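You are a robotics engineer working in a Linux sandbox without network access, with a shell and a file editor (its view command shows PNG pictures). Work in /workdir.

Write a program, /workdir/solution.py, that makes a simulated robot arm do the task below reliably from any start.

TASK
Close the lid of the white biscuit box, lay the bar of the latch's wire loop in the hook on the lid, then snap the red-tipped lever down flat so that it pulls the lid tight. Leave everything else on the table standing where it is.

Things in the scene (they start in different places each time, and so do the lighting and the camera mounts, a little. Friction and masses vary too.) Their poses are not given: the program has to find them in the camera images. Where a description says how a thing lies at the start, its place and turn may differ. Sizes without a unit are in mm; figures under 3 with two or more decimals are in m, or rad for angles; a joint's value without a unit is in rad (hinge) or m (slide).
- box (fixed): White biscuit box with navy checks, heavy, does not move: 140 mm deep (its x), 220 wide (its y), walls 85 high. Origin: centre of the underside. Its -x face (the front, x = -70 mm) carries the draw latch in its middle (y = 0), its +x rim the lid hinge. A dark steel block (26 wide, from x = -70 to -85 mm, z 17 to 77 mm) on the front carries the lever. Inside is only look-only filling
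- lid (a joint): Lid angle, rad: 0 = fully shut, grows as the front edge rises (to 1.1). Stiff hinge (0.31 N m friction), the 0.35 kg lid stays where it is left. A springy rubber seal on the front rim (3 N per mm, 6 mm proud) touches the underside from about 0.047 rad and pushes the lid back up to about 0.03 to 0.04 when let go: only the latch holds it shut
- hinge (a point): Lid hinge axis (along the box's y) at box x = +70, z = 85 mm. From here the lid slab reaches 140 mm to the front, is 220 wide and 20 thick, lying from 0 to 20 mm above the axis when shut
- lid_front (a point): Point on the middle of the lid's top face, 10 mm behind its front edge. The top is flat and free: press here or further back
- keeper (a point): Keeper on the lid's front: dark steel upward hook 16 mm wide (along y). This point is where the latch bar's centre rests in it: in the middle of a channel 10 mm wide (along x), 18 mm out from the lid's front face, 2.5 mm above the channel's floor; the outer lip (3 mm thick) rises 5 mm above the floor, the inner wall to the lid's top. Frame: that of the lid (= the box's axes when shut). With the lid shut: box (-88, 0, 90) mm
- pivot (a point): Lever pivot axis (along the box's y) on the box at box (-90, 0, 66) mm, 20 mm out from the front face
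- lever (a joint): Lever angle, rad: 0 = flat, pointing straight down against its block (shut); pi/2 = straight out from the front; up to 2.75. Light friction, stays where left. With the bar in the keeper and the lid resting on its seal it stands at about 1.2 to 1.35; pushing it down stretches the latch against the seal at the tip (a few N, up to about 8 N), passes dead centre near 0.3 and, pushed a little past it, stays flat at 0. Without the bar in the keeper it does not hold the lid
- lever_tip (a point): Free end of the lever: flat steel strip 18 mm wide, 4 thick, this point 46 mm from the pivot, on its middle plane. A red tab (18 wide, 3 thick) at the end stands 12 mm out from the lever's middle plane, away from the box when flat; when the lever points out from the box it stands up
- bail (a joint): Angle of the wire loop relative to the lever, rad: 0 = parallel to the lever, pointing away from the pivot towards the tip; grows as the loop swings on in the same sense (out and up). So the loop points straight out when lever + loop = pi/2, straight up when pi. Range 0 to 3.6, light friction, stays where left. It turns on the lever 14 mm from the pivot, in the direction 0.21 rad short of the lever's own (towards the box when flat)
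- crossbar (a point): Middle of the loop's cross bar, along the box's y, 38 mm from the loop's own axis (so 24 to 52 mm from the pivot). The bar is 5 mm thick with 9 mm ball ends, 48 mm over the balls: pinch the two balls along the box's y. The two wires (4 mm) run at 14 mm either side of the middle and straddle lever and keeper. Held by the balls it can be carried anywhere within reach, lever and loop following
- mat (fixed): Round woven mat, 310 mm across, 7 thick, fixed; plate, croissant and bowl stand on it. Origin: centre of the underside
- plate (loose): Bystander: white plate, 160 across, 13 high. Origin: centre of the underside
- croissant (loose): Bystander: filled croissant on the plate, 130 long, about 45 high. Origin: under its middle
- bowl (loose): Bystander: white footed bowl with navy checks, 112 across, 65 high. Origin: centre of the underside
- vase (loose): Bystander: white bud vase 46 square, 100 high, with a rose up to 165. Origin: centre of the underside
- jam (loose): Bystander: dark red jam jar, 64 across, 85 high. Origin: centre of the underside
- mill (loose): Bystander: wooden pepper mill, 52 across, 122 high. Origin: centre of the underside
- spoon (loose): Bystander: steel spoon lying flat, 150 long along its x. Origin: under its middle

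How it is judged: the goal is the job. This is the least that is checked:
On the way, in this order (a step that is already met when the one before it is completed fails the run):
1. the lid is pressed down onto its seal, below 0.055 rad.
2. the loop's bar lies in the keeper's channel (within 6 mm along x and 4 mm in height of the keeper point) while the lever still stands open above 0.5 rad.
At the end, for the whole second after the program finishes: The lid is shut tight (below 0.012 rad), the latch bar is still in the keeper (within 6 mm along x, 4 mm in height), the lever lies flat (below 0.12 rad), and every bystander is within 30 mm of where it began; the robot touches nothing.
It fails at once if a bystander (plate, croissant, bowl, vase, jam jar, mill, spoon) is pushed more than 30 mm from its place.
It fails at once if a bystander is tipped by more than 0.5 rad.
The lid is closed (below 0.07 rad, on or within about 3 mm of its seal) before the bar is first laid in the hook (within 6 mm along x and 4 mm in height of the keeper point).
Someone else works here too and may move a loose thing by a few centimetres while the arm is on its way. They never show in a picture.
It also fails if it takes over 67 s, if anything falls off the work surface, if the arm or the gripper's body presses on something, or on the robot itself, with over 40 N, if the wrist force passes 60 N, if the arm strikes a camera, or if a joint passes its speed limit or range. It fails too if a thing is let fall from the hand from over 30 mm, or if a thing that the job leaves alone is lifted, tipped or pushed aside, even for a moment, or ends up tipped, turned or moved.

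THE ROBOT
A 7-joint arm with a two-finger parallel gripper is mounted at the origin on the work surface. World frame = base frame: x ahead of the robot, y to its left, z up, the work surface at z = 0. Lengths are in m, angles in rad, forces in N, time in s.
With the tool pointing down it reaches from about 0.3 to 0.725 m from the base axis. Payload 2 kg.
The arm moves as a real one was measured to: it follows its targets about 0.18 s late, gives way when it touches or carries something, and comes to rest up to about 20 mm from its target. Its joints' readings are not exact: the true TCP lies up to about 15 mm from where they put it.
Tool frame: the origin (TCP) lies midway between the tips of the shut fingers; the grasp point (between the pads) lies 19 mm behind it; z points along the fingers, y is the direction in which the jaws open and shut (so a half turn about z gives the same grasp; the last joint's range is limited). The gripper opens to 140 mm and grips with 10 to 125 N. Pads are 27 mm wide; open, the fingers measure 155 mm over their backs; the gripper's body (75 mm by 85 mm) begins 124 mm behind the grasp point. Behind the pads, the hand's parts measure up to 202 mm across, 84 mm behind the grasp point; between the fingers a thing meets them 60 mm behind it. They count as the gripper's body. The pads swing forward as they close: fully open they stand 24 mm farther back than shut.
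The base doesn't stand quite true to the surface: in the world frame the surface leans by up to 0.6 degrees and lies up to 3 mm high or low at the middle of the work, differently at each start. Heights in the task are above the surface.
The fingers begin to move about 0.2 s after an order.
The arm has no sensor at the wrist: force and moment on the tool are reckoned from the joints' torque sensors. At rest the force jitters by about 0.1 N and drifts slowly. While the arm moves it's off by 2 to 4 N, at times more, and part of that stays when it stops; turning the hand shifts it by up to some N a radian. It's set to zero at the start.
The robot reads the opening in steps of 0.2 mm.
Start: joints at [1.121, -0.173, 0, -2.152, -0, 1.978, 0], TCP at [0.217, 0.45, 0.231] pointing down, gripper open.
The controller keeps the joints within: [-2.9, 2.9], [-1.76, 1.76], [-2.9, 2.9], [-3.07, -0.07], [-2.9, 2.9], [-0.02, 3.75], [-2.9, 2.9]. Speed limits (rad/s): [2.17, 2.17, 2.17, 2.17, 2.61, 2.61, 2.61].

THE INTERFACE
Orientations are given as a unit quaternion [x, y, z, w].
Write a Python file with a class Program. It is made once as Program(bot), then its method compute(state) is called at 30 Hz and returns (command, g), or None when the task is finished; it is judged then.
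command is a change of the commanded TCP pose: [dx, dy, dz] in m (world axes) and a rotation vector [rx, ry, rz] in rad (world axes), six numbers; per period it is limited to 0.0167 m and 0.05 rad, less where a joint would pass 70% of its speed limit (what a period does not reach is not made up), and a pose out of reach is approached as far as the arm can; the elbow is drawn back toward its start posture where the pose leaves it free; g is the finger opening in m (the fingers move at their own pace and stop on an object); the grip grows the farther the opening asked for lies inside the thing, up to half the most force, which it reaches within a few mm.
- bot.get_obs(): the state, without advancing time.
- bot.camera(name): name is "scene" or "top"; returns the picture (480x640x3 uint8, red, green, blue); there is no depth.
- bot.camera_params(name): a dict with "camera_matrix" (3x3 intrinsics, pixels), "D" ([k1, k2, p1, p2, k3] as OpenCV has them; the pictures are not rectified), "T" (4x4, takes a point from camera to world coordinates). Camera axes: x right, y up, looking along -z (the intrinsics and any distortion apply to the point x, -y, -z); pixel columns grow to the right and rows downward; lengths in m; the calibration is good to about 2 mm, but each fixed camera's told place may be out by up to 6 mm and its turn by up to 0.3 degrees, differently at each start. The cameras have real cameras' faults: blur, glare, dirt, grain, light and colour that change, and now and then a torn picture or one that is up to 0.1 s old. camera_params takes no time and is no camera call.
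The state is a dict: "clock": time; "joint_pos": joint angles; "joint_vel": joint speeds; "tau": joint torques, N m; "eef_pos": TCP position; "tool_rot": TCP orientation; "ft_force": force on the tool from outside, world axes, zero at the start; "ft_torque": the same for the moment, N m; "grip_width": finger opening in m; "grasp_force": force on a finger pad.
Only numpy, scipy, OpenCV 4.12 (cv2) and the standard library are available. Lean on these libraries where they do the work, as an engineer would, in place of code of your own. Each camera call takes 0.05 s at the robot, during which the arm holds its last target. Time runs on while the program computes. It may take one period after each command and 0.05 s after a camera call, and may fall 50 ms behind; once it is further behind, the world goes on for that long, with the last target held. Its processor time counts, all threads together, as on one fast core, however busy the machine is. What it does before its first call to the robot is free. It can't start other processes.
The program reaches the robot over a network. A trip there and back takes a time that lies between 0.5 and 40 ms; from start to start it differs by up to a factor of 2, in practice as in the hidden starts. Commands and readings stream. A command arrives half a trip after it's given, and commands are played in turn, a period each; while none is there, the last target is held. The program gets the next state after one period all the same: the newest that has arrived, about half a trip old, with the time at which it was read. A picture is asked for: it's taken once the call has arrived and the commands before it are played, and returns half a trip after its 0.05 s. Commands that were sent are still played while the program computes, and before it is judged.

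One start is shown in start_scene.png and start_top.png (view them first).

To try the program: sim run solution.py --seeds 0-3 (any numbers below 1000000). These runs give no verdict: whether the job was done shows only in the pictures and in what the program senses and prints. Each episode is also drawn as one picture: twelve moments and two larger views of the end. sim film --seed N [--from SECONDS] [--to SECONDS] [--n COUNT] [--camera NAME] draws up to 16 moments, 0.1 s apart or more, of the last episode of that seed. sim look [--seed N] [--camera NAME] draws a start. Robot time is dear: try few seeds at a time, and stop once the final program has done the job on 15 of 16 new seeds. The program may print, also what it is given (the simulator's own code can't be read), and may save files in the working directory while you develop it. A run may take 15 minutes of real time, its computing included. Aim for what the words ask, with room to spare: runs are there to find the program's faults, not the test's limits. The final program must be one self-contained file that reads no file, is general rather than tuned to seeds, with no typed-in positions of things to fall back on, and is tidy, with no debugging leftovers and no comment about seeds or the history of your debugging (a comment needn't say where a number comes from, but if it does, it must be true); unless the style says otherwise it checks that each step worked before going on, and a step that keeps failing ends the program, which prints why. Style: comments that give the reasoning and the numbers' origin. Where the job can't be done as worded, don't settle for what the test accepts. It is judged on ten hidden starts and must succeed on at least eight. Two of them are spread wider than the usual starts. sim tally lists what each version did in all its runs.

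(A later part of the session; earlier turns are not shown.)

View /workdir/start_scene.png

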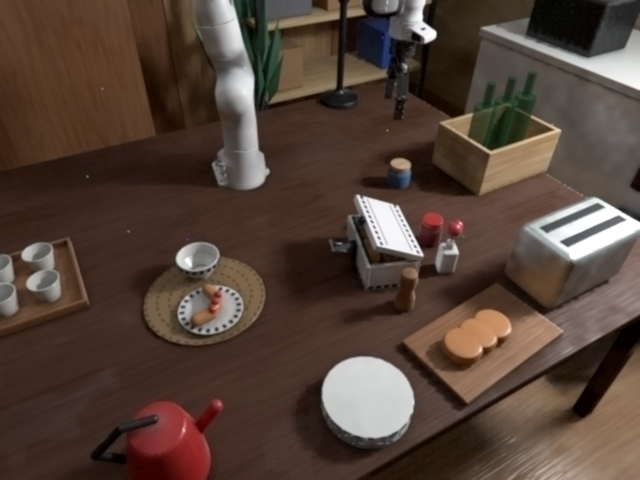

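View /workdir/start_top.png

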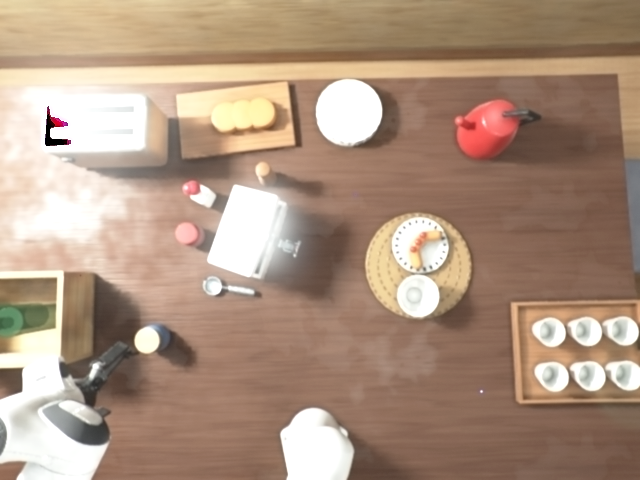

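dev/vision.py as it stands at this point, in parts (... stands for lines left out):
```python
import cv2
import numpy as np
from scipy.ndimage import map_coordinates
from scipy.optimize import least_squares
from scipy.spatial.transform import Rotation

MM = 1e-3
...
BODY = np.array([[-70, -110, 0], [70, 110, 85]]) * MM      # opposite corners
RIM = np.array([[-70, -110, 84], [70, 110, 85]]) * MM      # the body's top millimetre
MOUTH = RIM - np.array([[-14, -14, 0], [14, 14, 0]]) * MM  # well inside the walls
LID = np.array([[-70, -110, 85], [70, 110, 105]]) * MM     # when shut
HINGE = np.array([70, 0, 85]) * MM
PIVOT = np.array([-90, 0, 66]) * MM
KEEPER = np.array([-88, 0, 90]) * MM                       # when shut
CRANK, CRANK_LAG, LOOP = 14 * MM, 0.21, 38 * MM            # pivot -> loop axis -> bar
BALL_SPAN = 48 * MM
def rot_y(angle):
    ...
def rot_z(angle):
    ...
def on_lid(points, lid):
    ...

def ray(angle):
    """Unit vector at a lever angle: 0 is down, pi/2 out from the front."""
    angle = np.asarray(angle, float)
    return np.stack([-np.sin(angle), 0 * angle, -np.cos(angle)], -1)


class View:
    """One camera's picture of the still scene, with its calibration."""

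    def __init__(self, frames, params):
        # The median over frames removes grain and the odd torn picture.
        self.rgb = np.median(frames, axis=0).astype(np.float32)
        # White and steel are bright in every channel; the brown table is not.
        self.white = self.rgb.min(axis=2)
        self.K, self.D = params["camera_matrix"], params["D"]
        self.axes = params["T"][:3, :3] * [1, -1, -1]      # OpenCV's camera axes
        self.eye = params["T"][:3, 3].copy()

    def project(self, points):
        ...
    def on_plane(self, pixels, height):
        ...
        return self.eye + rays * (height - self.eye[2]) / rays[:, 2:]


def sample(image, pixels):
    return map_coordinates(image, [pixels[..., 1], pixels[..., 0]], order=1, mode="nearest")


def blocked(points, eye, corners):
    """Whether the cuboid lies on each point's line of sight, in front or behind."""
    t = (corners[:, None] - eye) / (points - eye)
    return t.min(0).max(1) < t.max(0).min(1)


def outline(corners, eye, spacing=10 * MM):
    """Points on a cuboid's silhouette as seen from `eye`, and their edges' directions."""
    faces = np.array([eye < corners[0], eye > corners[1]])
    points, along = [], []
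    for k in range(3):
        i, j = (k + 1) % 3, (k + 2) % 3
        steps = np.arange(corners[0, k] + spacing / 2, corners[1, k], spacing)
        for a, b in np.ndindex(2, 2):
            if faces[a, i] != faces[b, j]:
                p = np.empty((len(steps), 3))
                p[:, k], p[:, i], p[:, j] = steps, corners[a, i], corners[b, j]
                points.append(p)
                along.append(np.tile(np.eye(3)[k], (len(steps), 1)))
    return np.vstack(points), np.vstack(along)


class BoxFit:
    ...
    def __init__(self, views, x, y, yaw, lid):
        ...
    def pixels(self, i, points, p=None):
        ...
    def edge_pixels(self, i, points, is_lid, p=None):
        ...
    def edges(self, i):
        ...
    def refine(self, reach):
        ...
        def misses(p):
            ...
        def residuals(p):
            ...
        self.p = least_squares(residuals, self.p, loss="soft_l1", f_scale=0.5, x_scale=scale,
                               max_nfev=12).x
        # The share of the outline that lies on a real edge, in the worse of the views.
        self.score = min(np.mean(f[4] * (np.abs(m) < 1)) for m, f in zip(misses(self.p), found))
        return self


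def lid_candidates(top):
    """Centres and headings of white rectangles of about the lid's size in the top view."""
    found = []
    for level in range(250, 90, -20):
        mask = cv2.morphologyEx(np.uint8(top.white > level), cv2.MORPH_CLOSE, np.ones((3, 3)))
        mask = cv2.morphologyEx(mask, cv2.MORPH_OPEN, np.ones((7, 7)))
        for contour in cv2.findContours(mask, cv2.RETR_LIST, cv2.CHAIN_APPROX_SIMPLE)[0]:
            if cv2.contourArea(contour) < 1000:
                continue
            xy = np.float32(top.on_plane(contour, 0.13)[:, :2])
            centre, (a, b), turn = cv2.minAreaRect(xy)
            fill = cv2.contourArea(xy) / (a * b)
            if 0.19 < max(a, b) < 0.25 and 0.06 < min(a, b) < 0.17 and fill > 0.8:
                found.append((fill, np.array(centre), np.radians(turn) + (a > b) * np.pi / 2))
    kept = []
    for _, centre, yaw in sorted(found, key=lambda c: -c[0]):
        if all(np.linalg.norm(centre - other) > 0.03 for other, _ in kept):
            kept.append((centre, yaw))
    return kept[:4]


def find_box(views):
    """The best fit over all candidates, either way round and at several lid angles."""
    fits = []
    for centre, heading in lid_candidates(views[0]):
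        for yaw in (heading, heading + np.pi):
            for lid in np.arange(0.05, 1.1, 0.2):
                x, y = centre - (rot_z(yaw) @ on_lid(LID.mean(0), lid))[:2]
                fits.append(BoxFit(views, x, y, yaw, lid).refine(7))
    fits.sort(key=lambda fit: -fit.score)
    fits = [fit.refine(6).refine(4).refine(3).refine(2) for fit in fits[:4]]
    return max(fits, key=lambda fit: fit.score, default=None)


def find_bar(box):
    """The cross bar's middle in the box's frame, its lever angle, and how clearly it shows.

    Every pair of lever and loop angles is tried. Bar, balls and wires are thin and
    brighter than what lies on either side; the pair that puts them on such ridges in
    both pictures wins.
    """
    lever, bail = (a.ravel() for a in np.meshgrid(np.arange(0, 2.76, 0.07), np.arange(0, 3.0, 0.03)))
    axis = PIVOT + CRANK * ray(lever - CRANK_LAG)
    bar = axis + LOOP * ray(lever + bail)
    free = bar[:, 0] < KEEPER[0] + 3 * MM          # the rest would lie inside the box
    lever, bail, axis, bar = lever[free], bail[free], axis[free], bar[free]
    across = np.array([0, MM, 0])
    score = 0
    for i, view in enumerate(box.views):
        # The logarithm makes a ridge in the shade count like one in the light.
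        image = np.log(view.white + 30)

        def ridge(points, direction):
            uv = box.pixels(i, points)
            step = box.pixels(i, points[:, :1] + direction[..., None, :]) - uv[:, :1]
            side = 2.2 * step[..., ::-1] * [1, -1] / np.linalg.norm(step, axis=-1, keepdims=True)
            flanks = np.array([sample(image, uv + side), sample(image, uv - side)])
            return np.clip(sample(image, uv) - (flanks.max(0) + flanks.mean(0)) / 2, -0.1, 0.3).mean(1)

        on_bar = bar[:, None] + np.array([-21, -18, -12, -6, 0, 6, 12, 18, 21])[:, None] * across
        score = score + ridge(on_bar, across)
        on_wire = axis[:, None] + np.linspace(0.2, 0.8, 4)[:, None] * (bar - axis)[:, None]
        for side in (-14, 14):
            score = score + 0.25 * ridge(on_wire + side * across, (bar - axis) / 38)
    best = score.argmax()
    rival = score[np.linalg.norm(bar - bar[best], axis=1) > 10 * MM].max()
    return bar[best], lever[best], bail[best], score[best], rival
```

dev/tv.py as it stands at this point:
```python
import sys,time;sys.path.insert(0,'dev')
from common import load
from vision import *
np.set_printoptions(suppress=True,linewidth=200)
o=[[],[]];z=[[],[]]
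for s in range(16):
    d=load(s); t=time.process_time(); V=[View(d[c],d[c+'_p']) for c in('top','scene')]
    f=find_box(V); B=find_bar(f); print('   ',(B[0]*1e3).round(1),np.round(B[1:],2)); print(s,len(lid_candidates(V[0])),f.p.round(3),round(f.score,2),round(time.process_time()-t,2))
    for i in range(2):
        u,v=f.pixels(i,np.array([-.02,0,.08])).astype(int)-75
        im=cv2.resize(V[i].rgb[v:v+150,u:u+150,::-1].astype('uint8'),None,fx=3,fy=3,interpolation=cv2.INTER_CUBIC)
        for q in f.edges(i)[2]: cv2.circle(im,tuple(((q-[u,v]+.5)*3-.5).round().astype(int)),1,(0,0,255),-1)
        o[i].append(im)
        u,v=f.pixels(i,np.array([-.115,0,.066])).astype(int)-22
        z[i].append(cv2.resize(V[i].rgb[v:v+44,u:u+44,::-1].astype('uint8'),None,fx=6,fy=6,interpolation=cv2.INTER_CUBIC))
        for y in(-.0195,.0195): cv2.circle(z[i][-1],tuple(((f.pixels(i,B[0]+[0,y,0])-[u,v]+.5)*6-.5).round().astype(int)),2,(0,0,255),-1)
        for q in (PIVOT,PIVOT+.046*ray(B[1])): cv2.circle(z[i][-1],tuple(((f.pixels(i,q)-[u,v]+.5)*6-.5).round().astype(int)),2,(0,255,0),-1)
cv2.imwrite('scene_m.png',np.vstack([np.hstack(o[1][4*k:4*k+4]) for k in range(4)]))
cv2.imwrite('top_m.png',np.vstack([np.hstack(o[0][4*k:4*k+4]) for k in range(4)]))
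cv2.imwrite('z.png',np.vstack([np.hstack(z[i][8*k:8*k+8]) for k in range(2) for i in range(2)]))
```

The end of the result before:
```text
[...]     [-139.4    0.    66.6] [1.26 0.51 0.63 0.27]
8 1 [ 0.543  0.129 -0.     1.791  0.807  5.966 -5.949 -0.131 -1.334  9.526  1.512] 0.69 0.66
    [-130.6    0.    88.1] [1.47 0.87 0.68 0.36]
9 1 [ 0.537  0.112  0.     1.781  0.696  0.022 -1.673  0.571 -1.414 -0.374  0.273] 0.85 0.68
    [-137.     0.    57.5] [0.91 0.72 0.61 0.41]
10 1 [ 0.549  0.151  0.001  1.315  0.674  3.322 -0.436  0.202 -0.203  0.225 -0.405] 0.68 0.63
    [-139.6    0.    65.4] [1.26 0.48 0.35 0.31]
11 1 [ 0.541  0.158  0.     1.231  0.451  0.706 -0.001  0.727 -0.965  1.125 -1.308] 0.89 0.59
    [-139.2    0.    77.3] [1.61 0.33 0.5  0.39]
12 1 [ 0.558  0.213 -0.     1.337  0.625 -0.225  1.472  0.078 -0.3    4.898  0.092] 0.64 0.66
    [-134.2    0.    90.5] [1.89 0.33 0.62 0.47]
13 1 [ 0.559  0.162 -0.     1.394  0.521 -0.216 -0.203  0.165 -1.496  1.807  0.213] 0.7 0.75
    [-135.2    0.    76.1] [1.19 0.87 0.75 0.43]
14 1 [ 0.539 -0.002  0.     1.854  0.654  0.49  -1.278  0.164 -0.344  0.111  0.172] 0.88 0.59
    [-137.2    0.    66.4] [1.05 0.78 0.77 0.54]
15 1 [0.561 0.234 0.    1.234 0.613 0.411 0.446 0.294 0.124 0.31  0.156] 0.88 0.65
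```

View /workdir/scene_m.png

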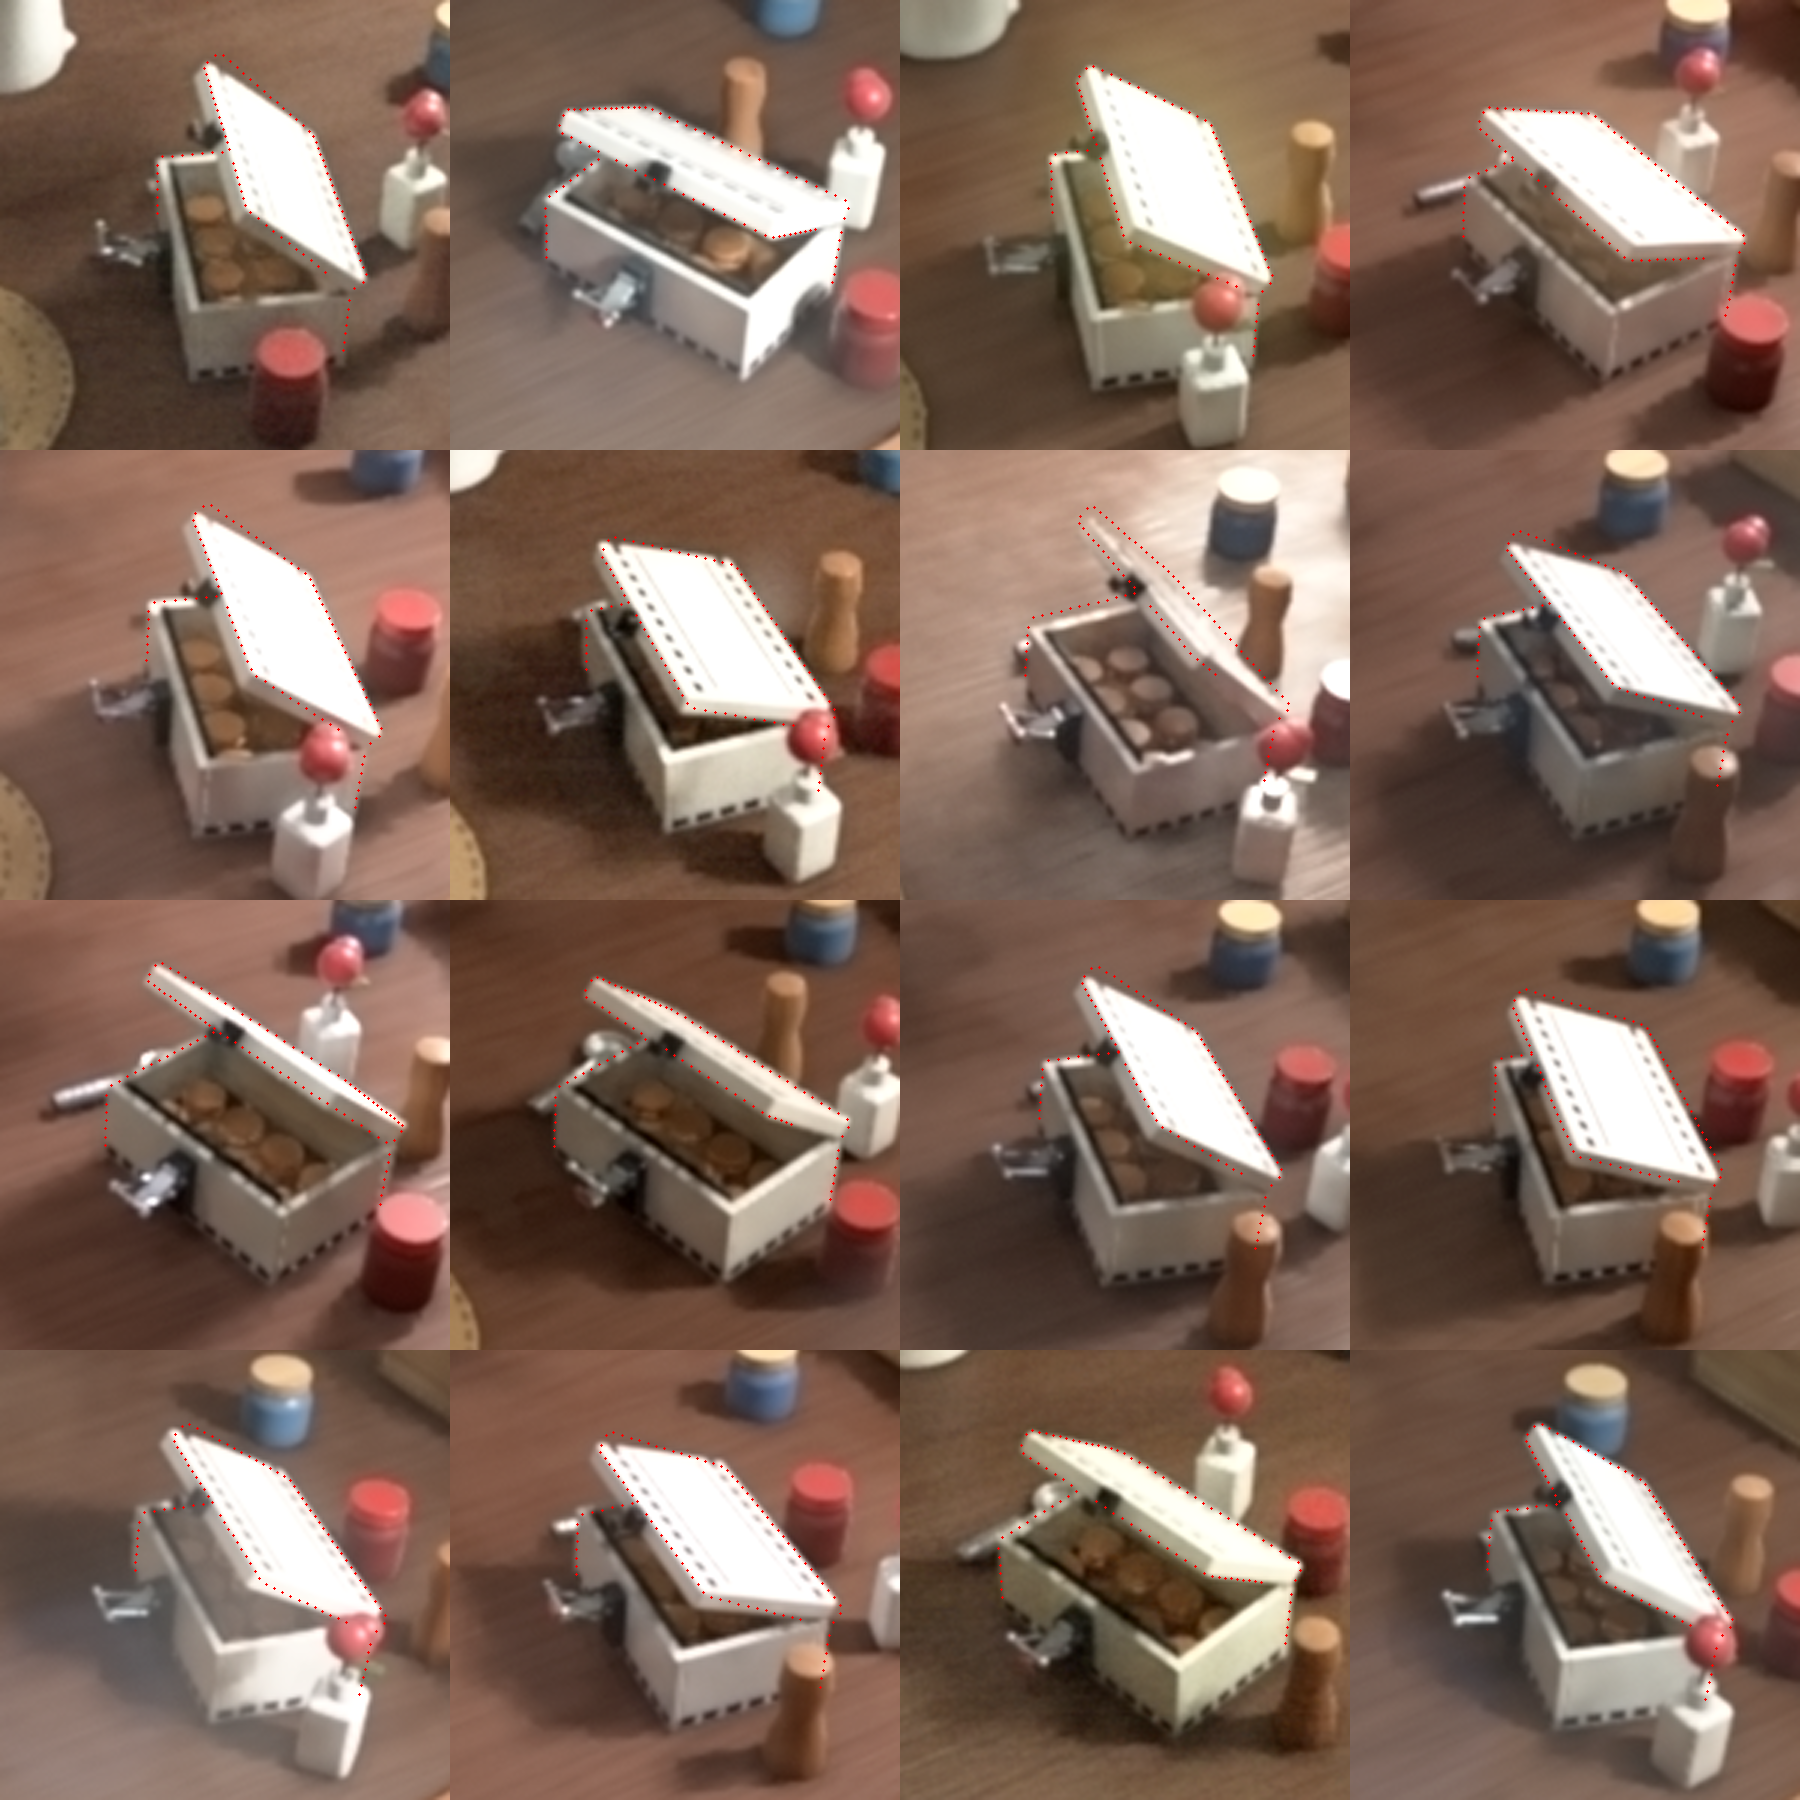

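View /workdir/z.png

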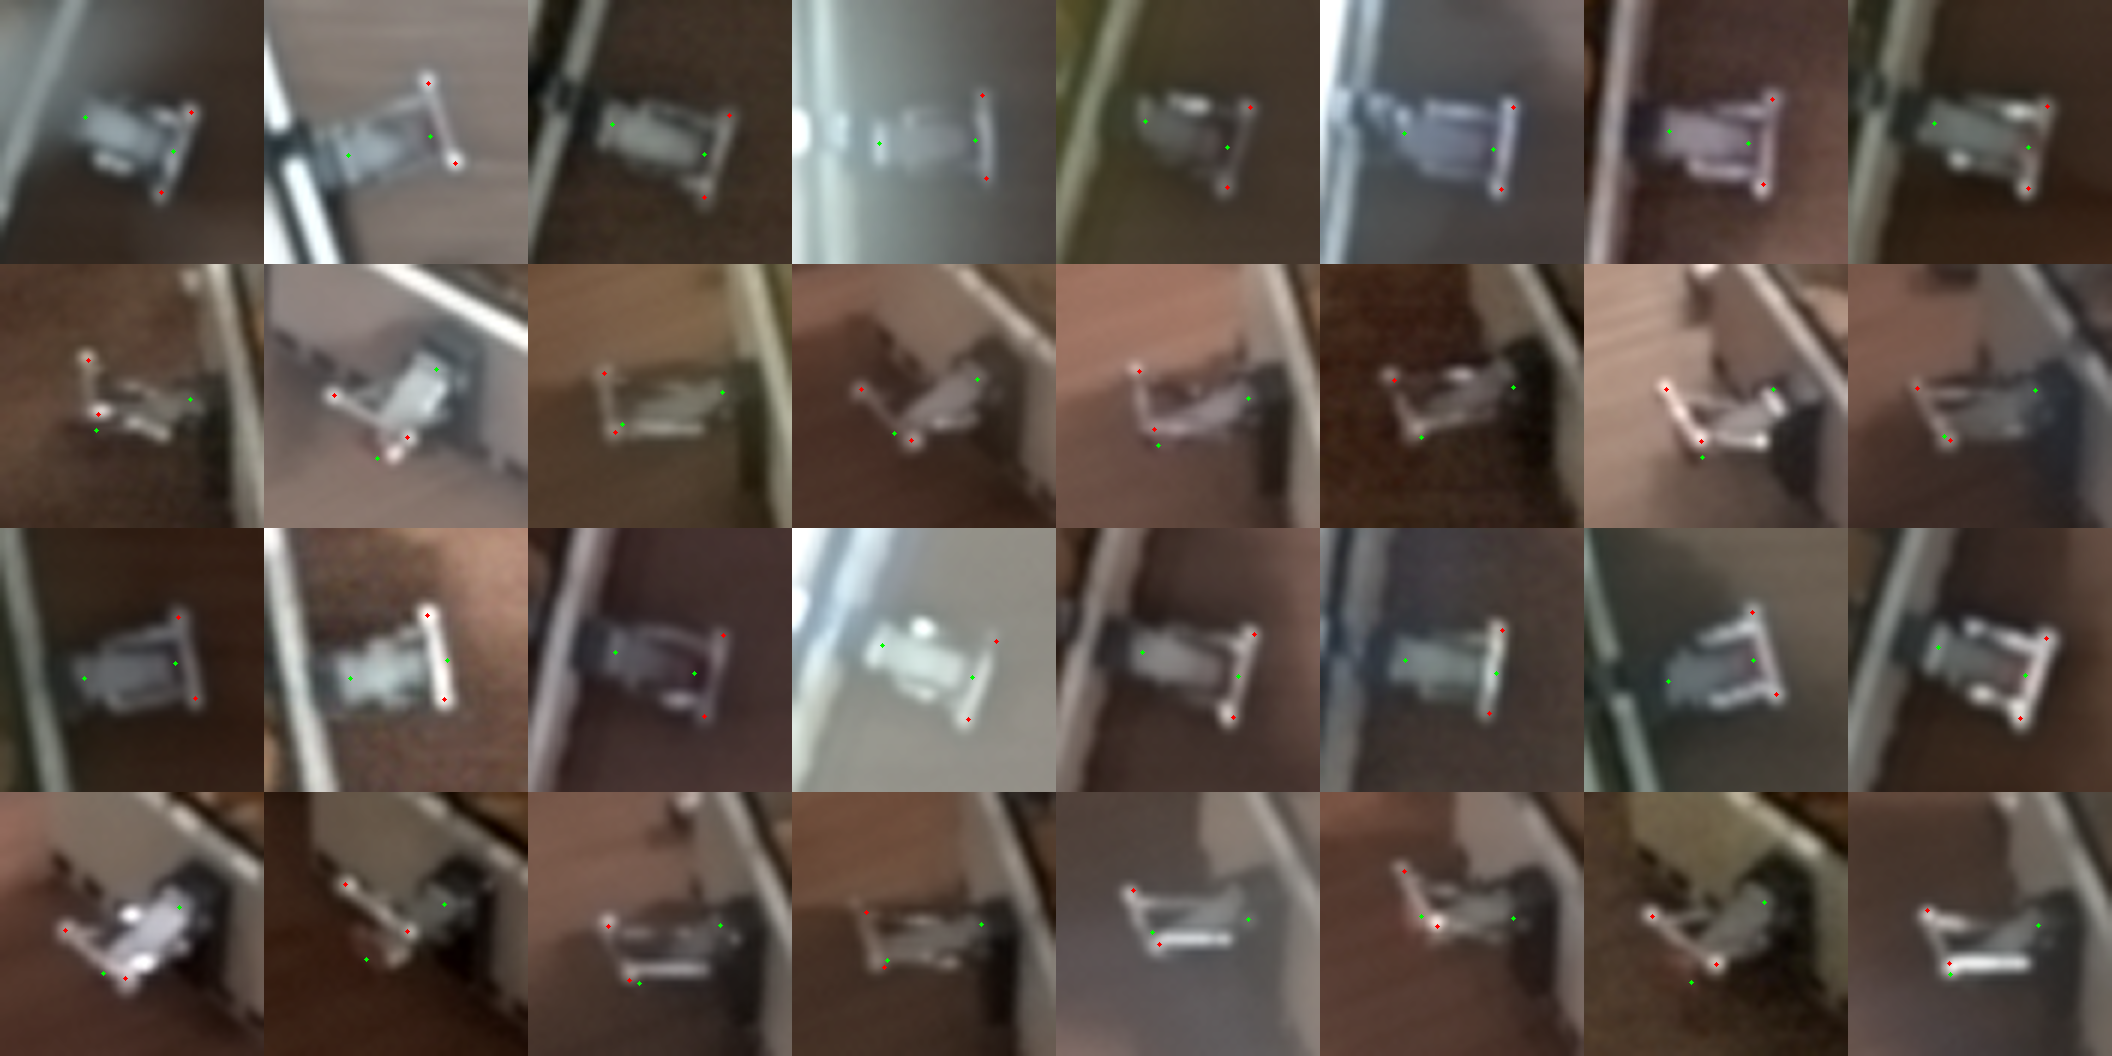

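```bash
cd /workdir; python3 - <<'E'
s=open('dev/vision.py').read()
a=s.index('def outline'); b=s.index('def lid_candidates')
s=s[:a]+'''def cuboid_edges(corners, eye, spacing=10 * MM):
    """Points on the edges seen from `eye`, the edges' directions, and which are outline."""
    faces = np.array([eye < corners[0], eye > corners[1]])
    points, along, outline = [], [], []
    for k in range(3):
        i, j = (k + 1) % 3, (k + 2) % 3
        steps = np.arange(corners[0, k] + spacing / 2, corners[1, k], spacing)
        for a, b in np.ndindex(2, 2):
            if faces[a, i] or faces[b, j]:
                p = np.empty((len(steps), 3))
                p[:, k], p[:, i], p[:, j] = steps, corners[a, i], corners[b, j]
                points.append(p)
                along.append(np.tile(np.eye(3)[k], (len(steps), 1)))
                outline.append(np.full(len(steps), faces[a, i] != faces[b, j]))
    return np.vstack(points), np.vstack(along), np.concatenate(outline)


class BoxFit:
    """The box's pose and lid angle, fitted to its edges in both pictures.

    The parameters are x, y, z, yaw and lid, then for each view a shift of the
    picture (2, in pixels: the mount's error) and a swell of white areas (bloom).
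    """

    def __init__(self, views, x, y, yaw, lid):
        self.views = views
        self.p = np.r_[x, y, 0.0, yaw, lid, np.zeros(3 * len(views))]
        self.score = 0.0

    def pixels(self, i, points, p=None):
        p = self.p if p is None else p
        return self.views[i].project(points @ rot_z(p[3]).T + p[:3]) + p[5 + 3 * i:7 + 3 * i]

    def edge_pixels(self, i, points, is_lid, p=None):
        lid = (self.p if p is None else p)[4]
        return self.pixels(i, np.where(is_lid[:, None], on_lid(points, lid), points), p)

    def edges(self, i):
        """The edge points that view i should show, with outward normals in the picture."""
        lid = self.p[4]
        eye = (self.views[i].eye - self.p[:3]) @ rot_z(self.p[3])
        eye_lid = on_lid(eye, -lid)
        # From overhead the walls are too foreshortened and shaded to show: the rim does.
        overhead = np.hypot(eye[0], eye[1]) < 0.4 * eye[2]
        body = cuboid_edges(RIM if overhead else BODY, eye)
        slab = cuboid_edges(LID, eye_lid)
        # Where lid and body overlap in the picture, white meets white and there is no edge,
        # except against the dark inside. The checks spoil the bottom edge.
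        body_ok = ~blocked(on_lid(body[0], -lid), eye_lid, LID) & (body[0][:, 2] > 10 * MM)
        if overhead:
            body_ok &= body[2]
        opened = on_lid(slab[0], lid)
        slab_ok = ~slab[2] | ~blocked(opened, eye, BODY) | blocked(opened, eye, MOUTH)
        points, along, outline = (np.concatenate([b[body_ok], s[slab_ok]])
                                  for b, s in zip(body, slab))
        is_lid = np.arange(len(points)) >= body_ok.sum()
        uv = self.edge_pixels(i, points, is_lid)
        normal = (self.edge_pixels(i, points + MM * along, is_lid) - uv)[:, ::-1] * [1, -1]
        normal /= np.linalg.norm(normal, axis=1, keepdims=True)
        middle = self.edge_pixels(i, np.where(is_lid[:, None], LID.mean(0), BODY.mean(0)), is_lid)
        normal *= np.sign(((uv - middle) * normal).sum(1, keepdims=True))
        return Edges(points, is_lid, outline, uv, normal)

    def slide(self, reach=12):
        """Slide the edges over each picture to the whole-pixel shift where they fit best."""
        shifts = np.mgrid[-reach:reach + 1, -reach:reach + 1].reshape(2, -1).T
        self.score = 0.0
        for i, view in enumerate(self.views):
            e = self.edges(i)
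            height, width = view.white.shape
            uv = np.clip(np.rint(e.uv), reach, [width - reach - 1, height - reach - 1]).astype(int)
            index = (uv @ [1, width])[:, None] + shifts @ [1, width]
            step = (view.fall[0].ravel()[index] * e.normal[:, :1]
                    + view.fall[1].ravel()[index] * e.normal[:, 1:])
            fits = edge_strength(step, e.outline).mean(0)
            self.p[5 + 3 * i:7 + 3 * i] += shifts[fits.argmax()]
            self.score += fits.max() / len(self.views)
        return self

    def refine(self, reach):
        """Find the strongest edge within `reach` pixels of each point, and fit to those."""
        offsets = np.arange(-reach, reach + 0.01, 0.125)
        found = []
        for i, view in enumerate(self.views):
            e = self.edges(i)
            line = e.uv[:, None] + offsets[:, None] * e.normal[:, None]
            step = sum(sample(view.fall[k], line) * e.normal[:, k, None] for k in range(2))
            strength = edge_strength(step, e.outline)
            best = strength.argmax(1)
            rows = np.arange(len(best))
            # An edge found far from the model, or none, says little.
            weight = strength[rows, best] * (1 - (offsets[best] / reach) ** 2)
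            found.append((e, line[rows, best], np.maximum(weight, 0)))

        def residuals(p):
            misses = [w * (((self.edge_pixels(i, e.points, e.is_lid, p) - uv) * e.normal).sum(1)
                           + p[7 + 3 * i] * e.outline) for i, (e, uv, w) in enumerate(found)]
            # Priors, one sigma: surface height 2 mm, mounts 2 px (6 mm at 1.3 m), swell 0.3 px.
            return np.concatenate(misses + [p[2:3] / (2 * MM), p[5:] / np.tile([2, 2, 0.3], 2)])

        self.p = least_squares(residuals, self.p, method="lm", x_scale="jac").x
        self.score = np.mean([w.mean() for _, _, w in found])
        return self


'''+s[b:]
s=s.replace('''def blocked(''','''def edge_strength(step, outline):
    """Up to 1 for a clear edge. An outline must darken outwards; a crease may go either way."""
    step = np.where(outline[:, None], step, np.abs(step))
    return step / (np.abs(step) + 0.05)


def blocked(''')
s=s.replace('''        self.white = self.rgb.min(axis=2)
''','''        self.white = self.rgb.min(axis=2)
        # The logarithm makes an edge in the shade count like one in the light.
        self.log = np.log(self.white + 30)
        self.fall = [cv2.Sobel(self.log, -1, *d, scale=-1 / 8) for d in ((1, 0), (0, 1))]
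''')
s=s.replace("import cv2","from collections import namedtuple\n\nimport cv2").replace("class View:",'Edges = namedtuple("Edges", "points is_lid outline uv normal")\n\n\nclass View:')
s=s.replace('''        # The logarithm makes a ridge in the shade count like one in the light.
        image = np.log(view.white + 30)
''','        image = view.log\n')
s=s.replace("np.arange(0.05, 1.1, 0.2)","np.arange(0.02, 1.12, 0.03)").replace("lid).refine(7)","lid).slide()").replace("fit.refine(6).refine(4).refine(3).refine(2) for fit in fits[:4]","fit.refine(2.5).refine(2).refine(2).refine(1.5) for fit in fits[:5]")
open('dev/vision.py','w').write(s)
E
sed -i 's/f.edges(i)\[2\]/f.edges(i).uv/' dev/tv.py
export OMP_NUM_THREADS=1 OPENBLAS_NUM_THREADS=1; python3 dev/tv.py
```

View /workdir/scene_m.png

View /workdir/top_m.png

```text
    [-134.9    0.    82.8] [1.47 0.69 0.68 0.49]
0 1 [ 0.489  0.043  0.002  1.203  0.704 -0.225  0.056  0.327  0.175 -2.796  0.122] 0.51 1.01
    [-135.3    0.    71.8] [1.05 0.93 0.43 0.31]
1 1 [ 0.58   0.111  0.     1.908  0.499 -1.489  1.293  0.25   0.144  1.929  0.274] 0.53 0.91
    [-138.9    0.    68.8] [1.26 0.57 0.58 0.44]
2 1 [ 0.503 -0.011  0.002  1.268  0.595 -0.613 -0.054  0.396  0.18  -2.423 -0.051] 0.6 0.63
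    [-135.4    0.    41.8] [1.05 0.12 0.09 0.08]
3 1 [ 0.538  0.142 -0.001  4.786  0.111 -1.502  1.341  0.092 -0.613  2.742  0.008] 0.5 0.67
    [-136.6    0.    73. ] [1.19 0.78 0.48 0.33]
4 1 [ 0.584  0.075  0.002  1.254  0.616 -0.596  0.185  0.182  0.247 -2.543  0.088] 0.55 0.82
    [-137.3    0.    62. ] [0.98 0.75 0.73 0.55]
5 1 [ 0.544  0.027  0.001  1.413  0.342 -0.827  0.197  0.402 -0.499 -0.774 -0.023] 0.51 0.94
    [-88.2   0.   14.3] [0.   0.03 0.17 0.16]
6 1 [ 0.527  0.165 -0.001  4.626  0.136 -1.742  0.985  0.027 -1.     3.163  0.003] 0.53 0.83
    [-138.9    0.    68.8] [1.26 0.57 0.58 0.31]
7 1 [ 0.557  0.182  0.001  1.372  0.455  0.622 -0.292  0.247  0.851 -2.211 -0.083] 0.55 0.79
    [-134.5    0.    39.8] [1.05 0.06 0.23 0.22]
8 1 [ 0.561  0.123 -0.001  4.93   0.054 -1.013  2.121 -0.036  0.064  3.831 -0.084] 0.53 0.62
    [-85.1   0.   97.6] [1.68 1.98 0.14 0.12]
9 1 [ 0.535  0.118 -0.     4.914  0.12  -2.752 -0.396  0.075 -2.292  1.688  0.064] 0.62 0.62
    [-140.4    0.    54.3] [1.4  0.   0.49 0.32]
10 1 [ 0.549  0.152  0.     1.304  0.504  2.137 -0.977 -0.057  1.373 -0.661 -0.186] 0.49 0.59
    [-140.1    0.    71.5] [1.47 0.36 0.42 0.25]
11 1 [ 0.545  0.154  0.     1.223  0.387 -1.58   0.544  0.195 -1.207  0.758 -0.124] 0.42 0.57
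    [-137.1    0.    63.1] [0.98 0.78 0.62 0.43]
12 1 [ 0.556  0.212  0.001  1.336  0.489 -1.212  0.572  0.278 -0.798  2.119 -0.141] 0.58 0.62
    [-135.6    0.    84.4] [1.61 0.54 0.67 0.41]
13 1 [ 0.559  0.161  0.001  1.393  0.361 -1.761 -0.49   0.204 -1.662 -0.695 -0.086] 0.55 0.61
    [-135.3    0.    73.9] [1.12 0.9  0.74 0.43]
14 1 [ 0.542 -0.005  0.001  1.85   0.631 -0.552 -0.198  0.247  0.001 -0.935  0.05 ] 0.59 0.62
    [-136.4    0.    62.1] [0.91 0.84 0.75 0.55]
15 1 [ 0.56   0.233  0.001  1.229  0.587 -0.248  0.508  0.286  0.614 -0.261  0.018] 0.55 0.86
```

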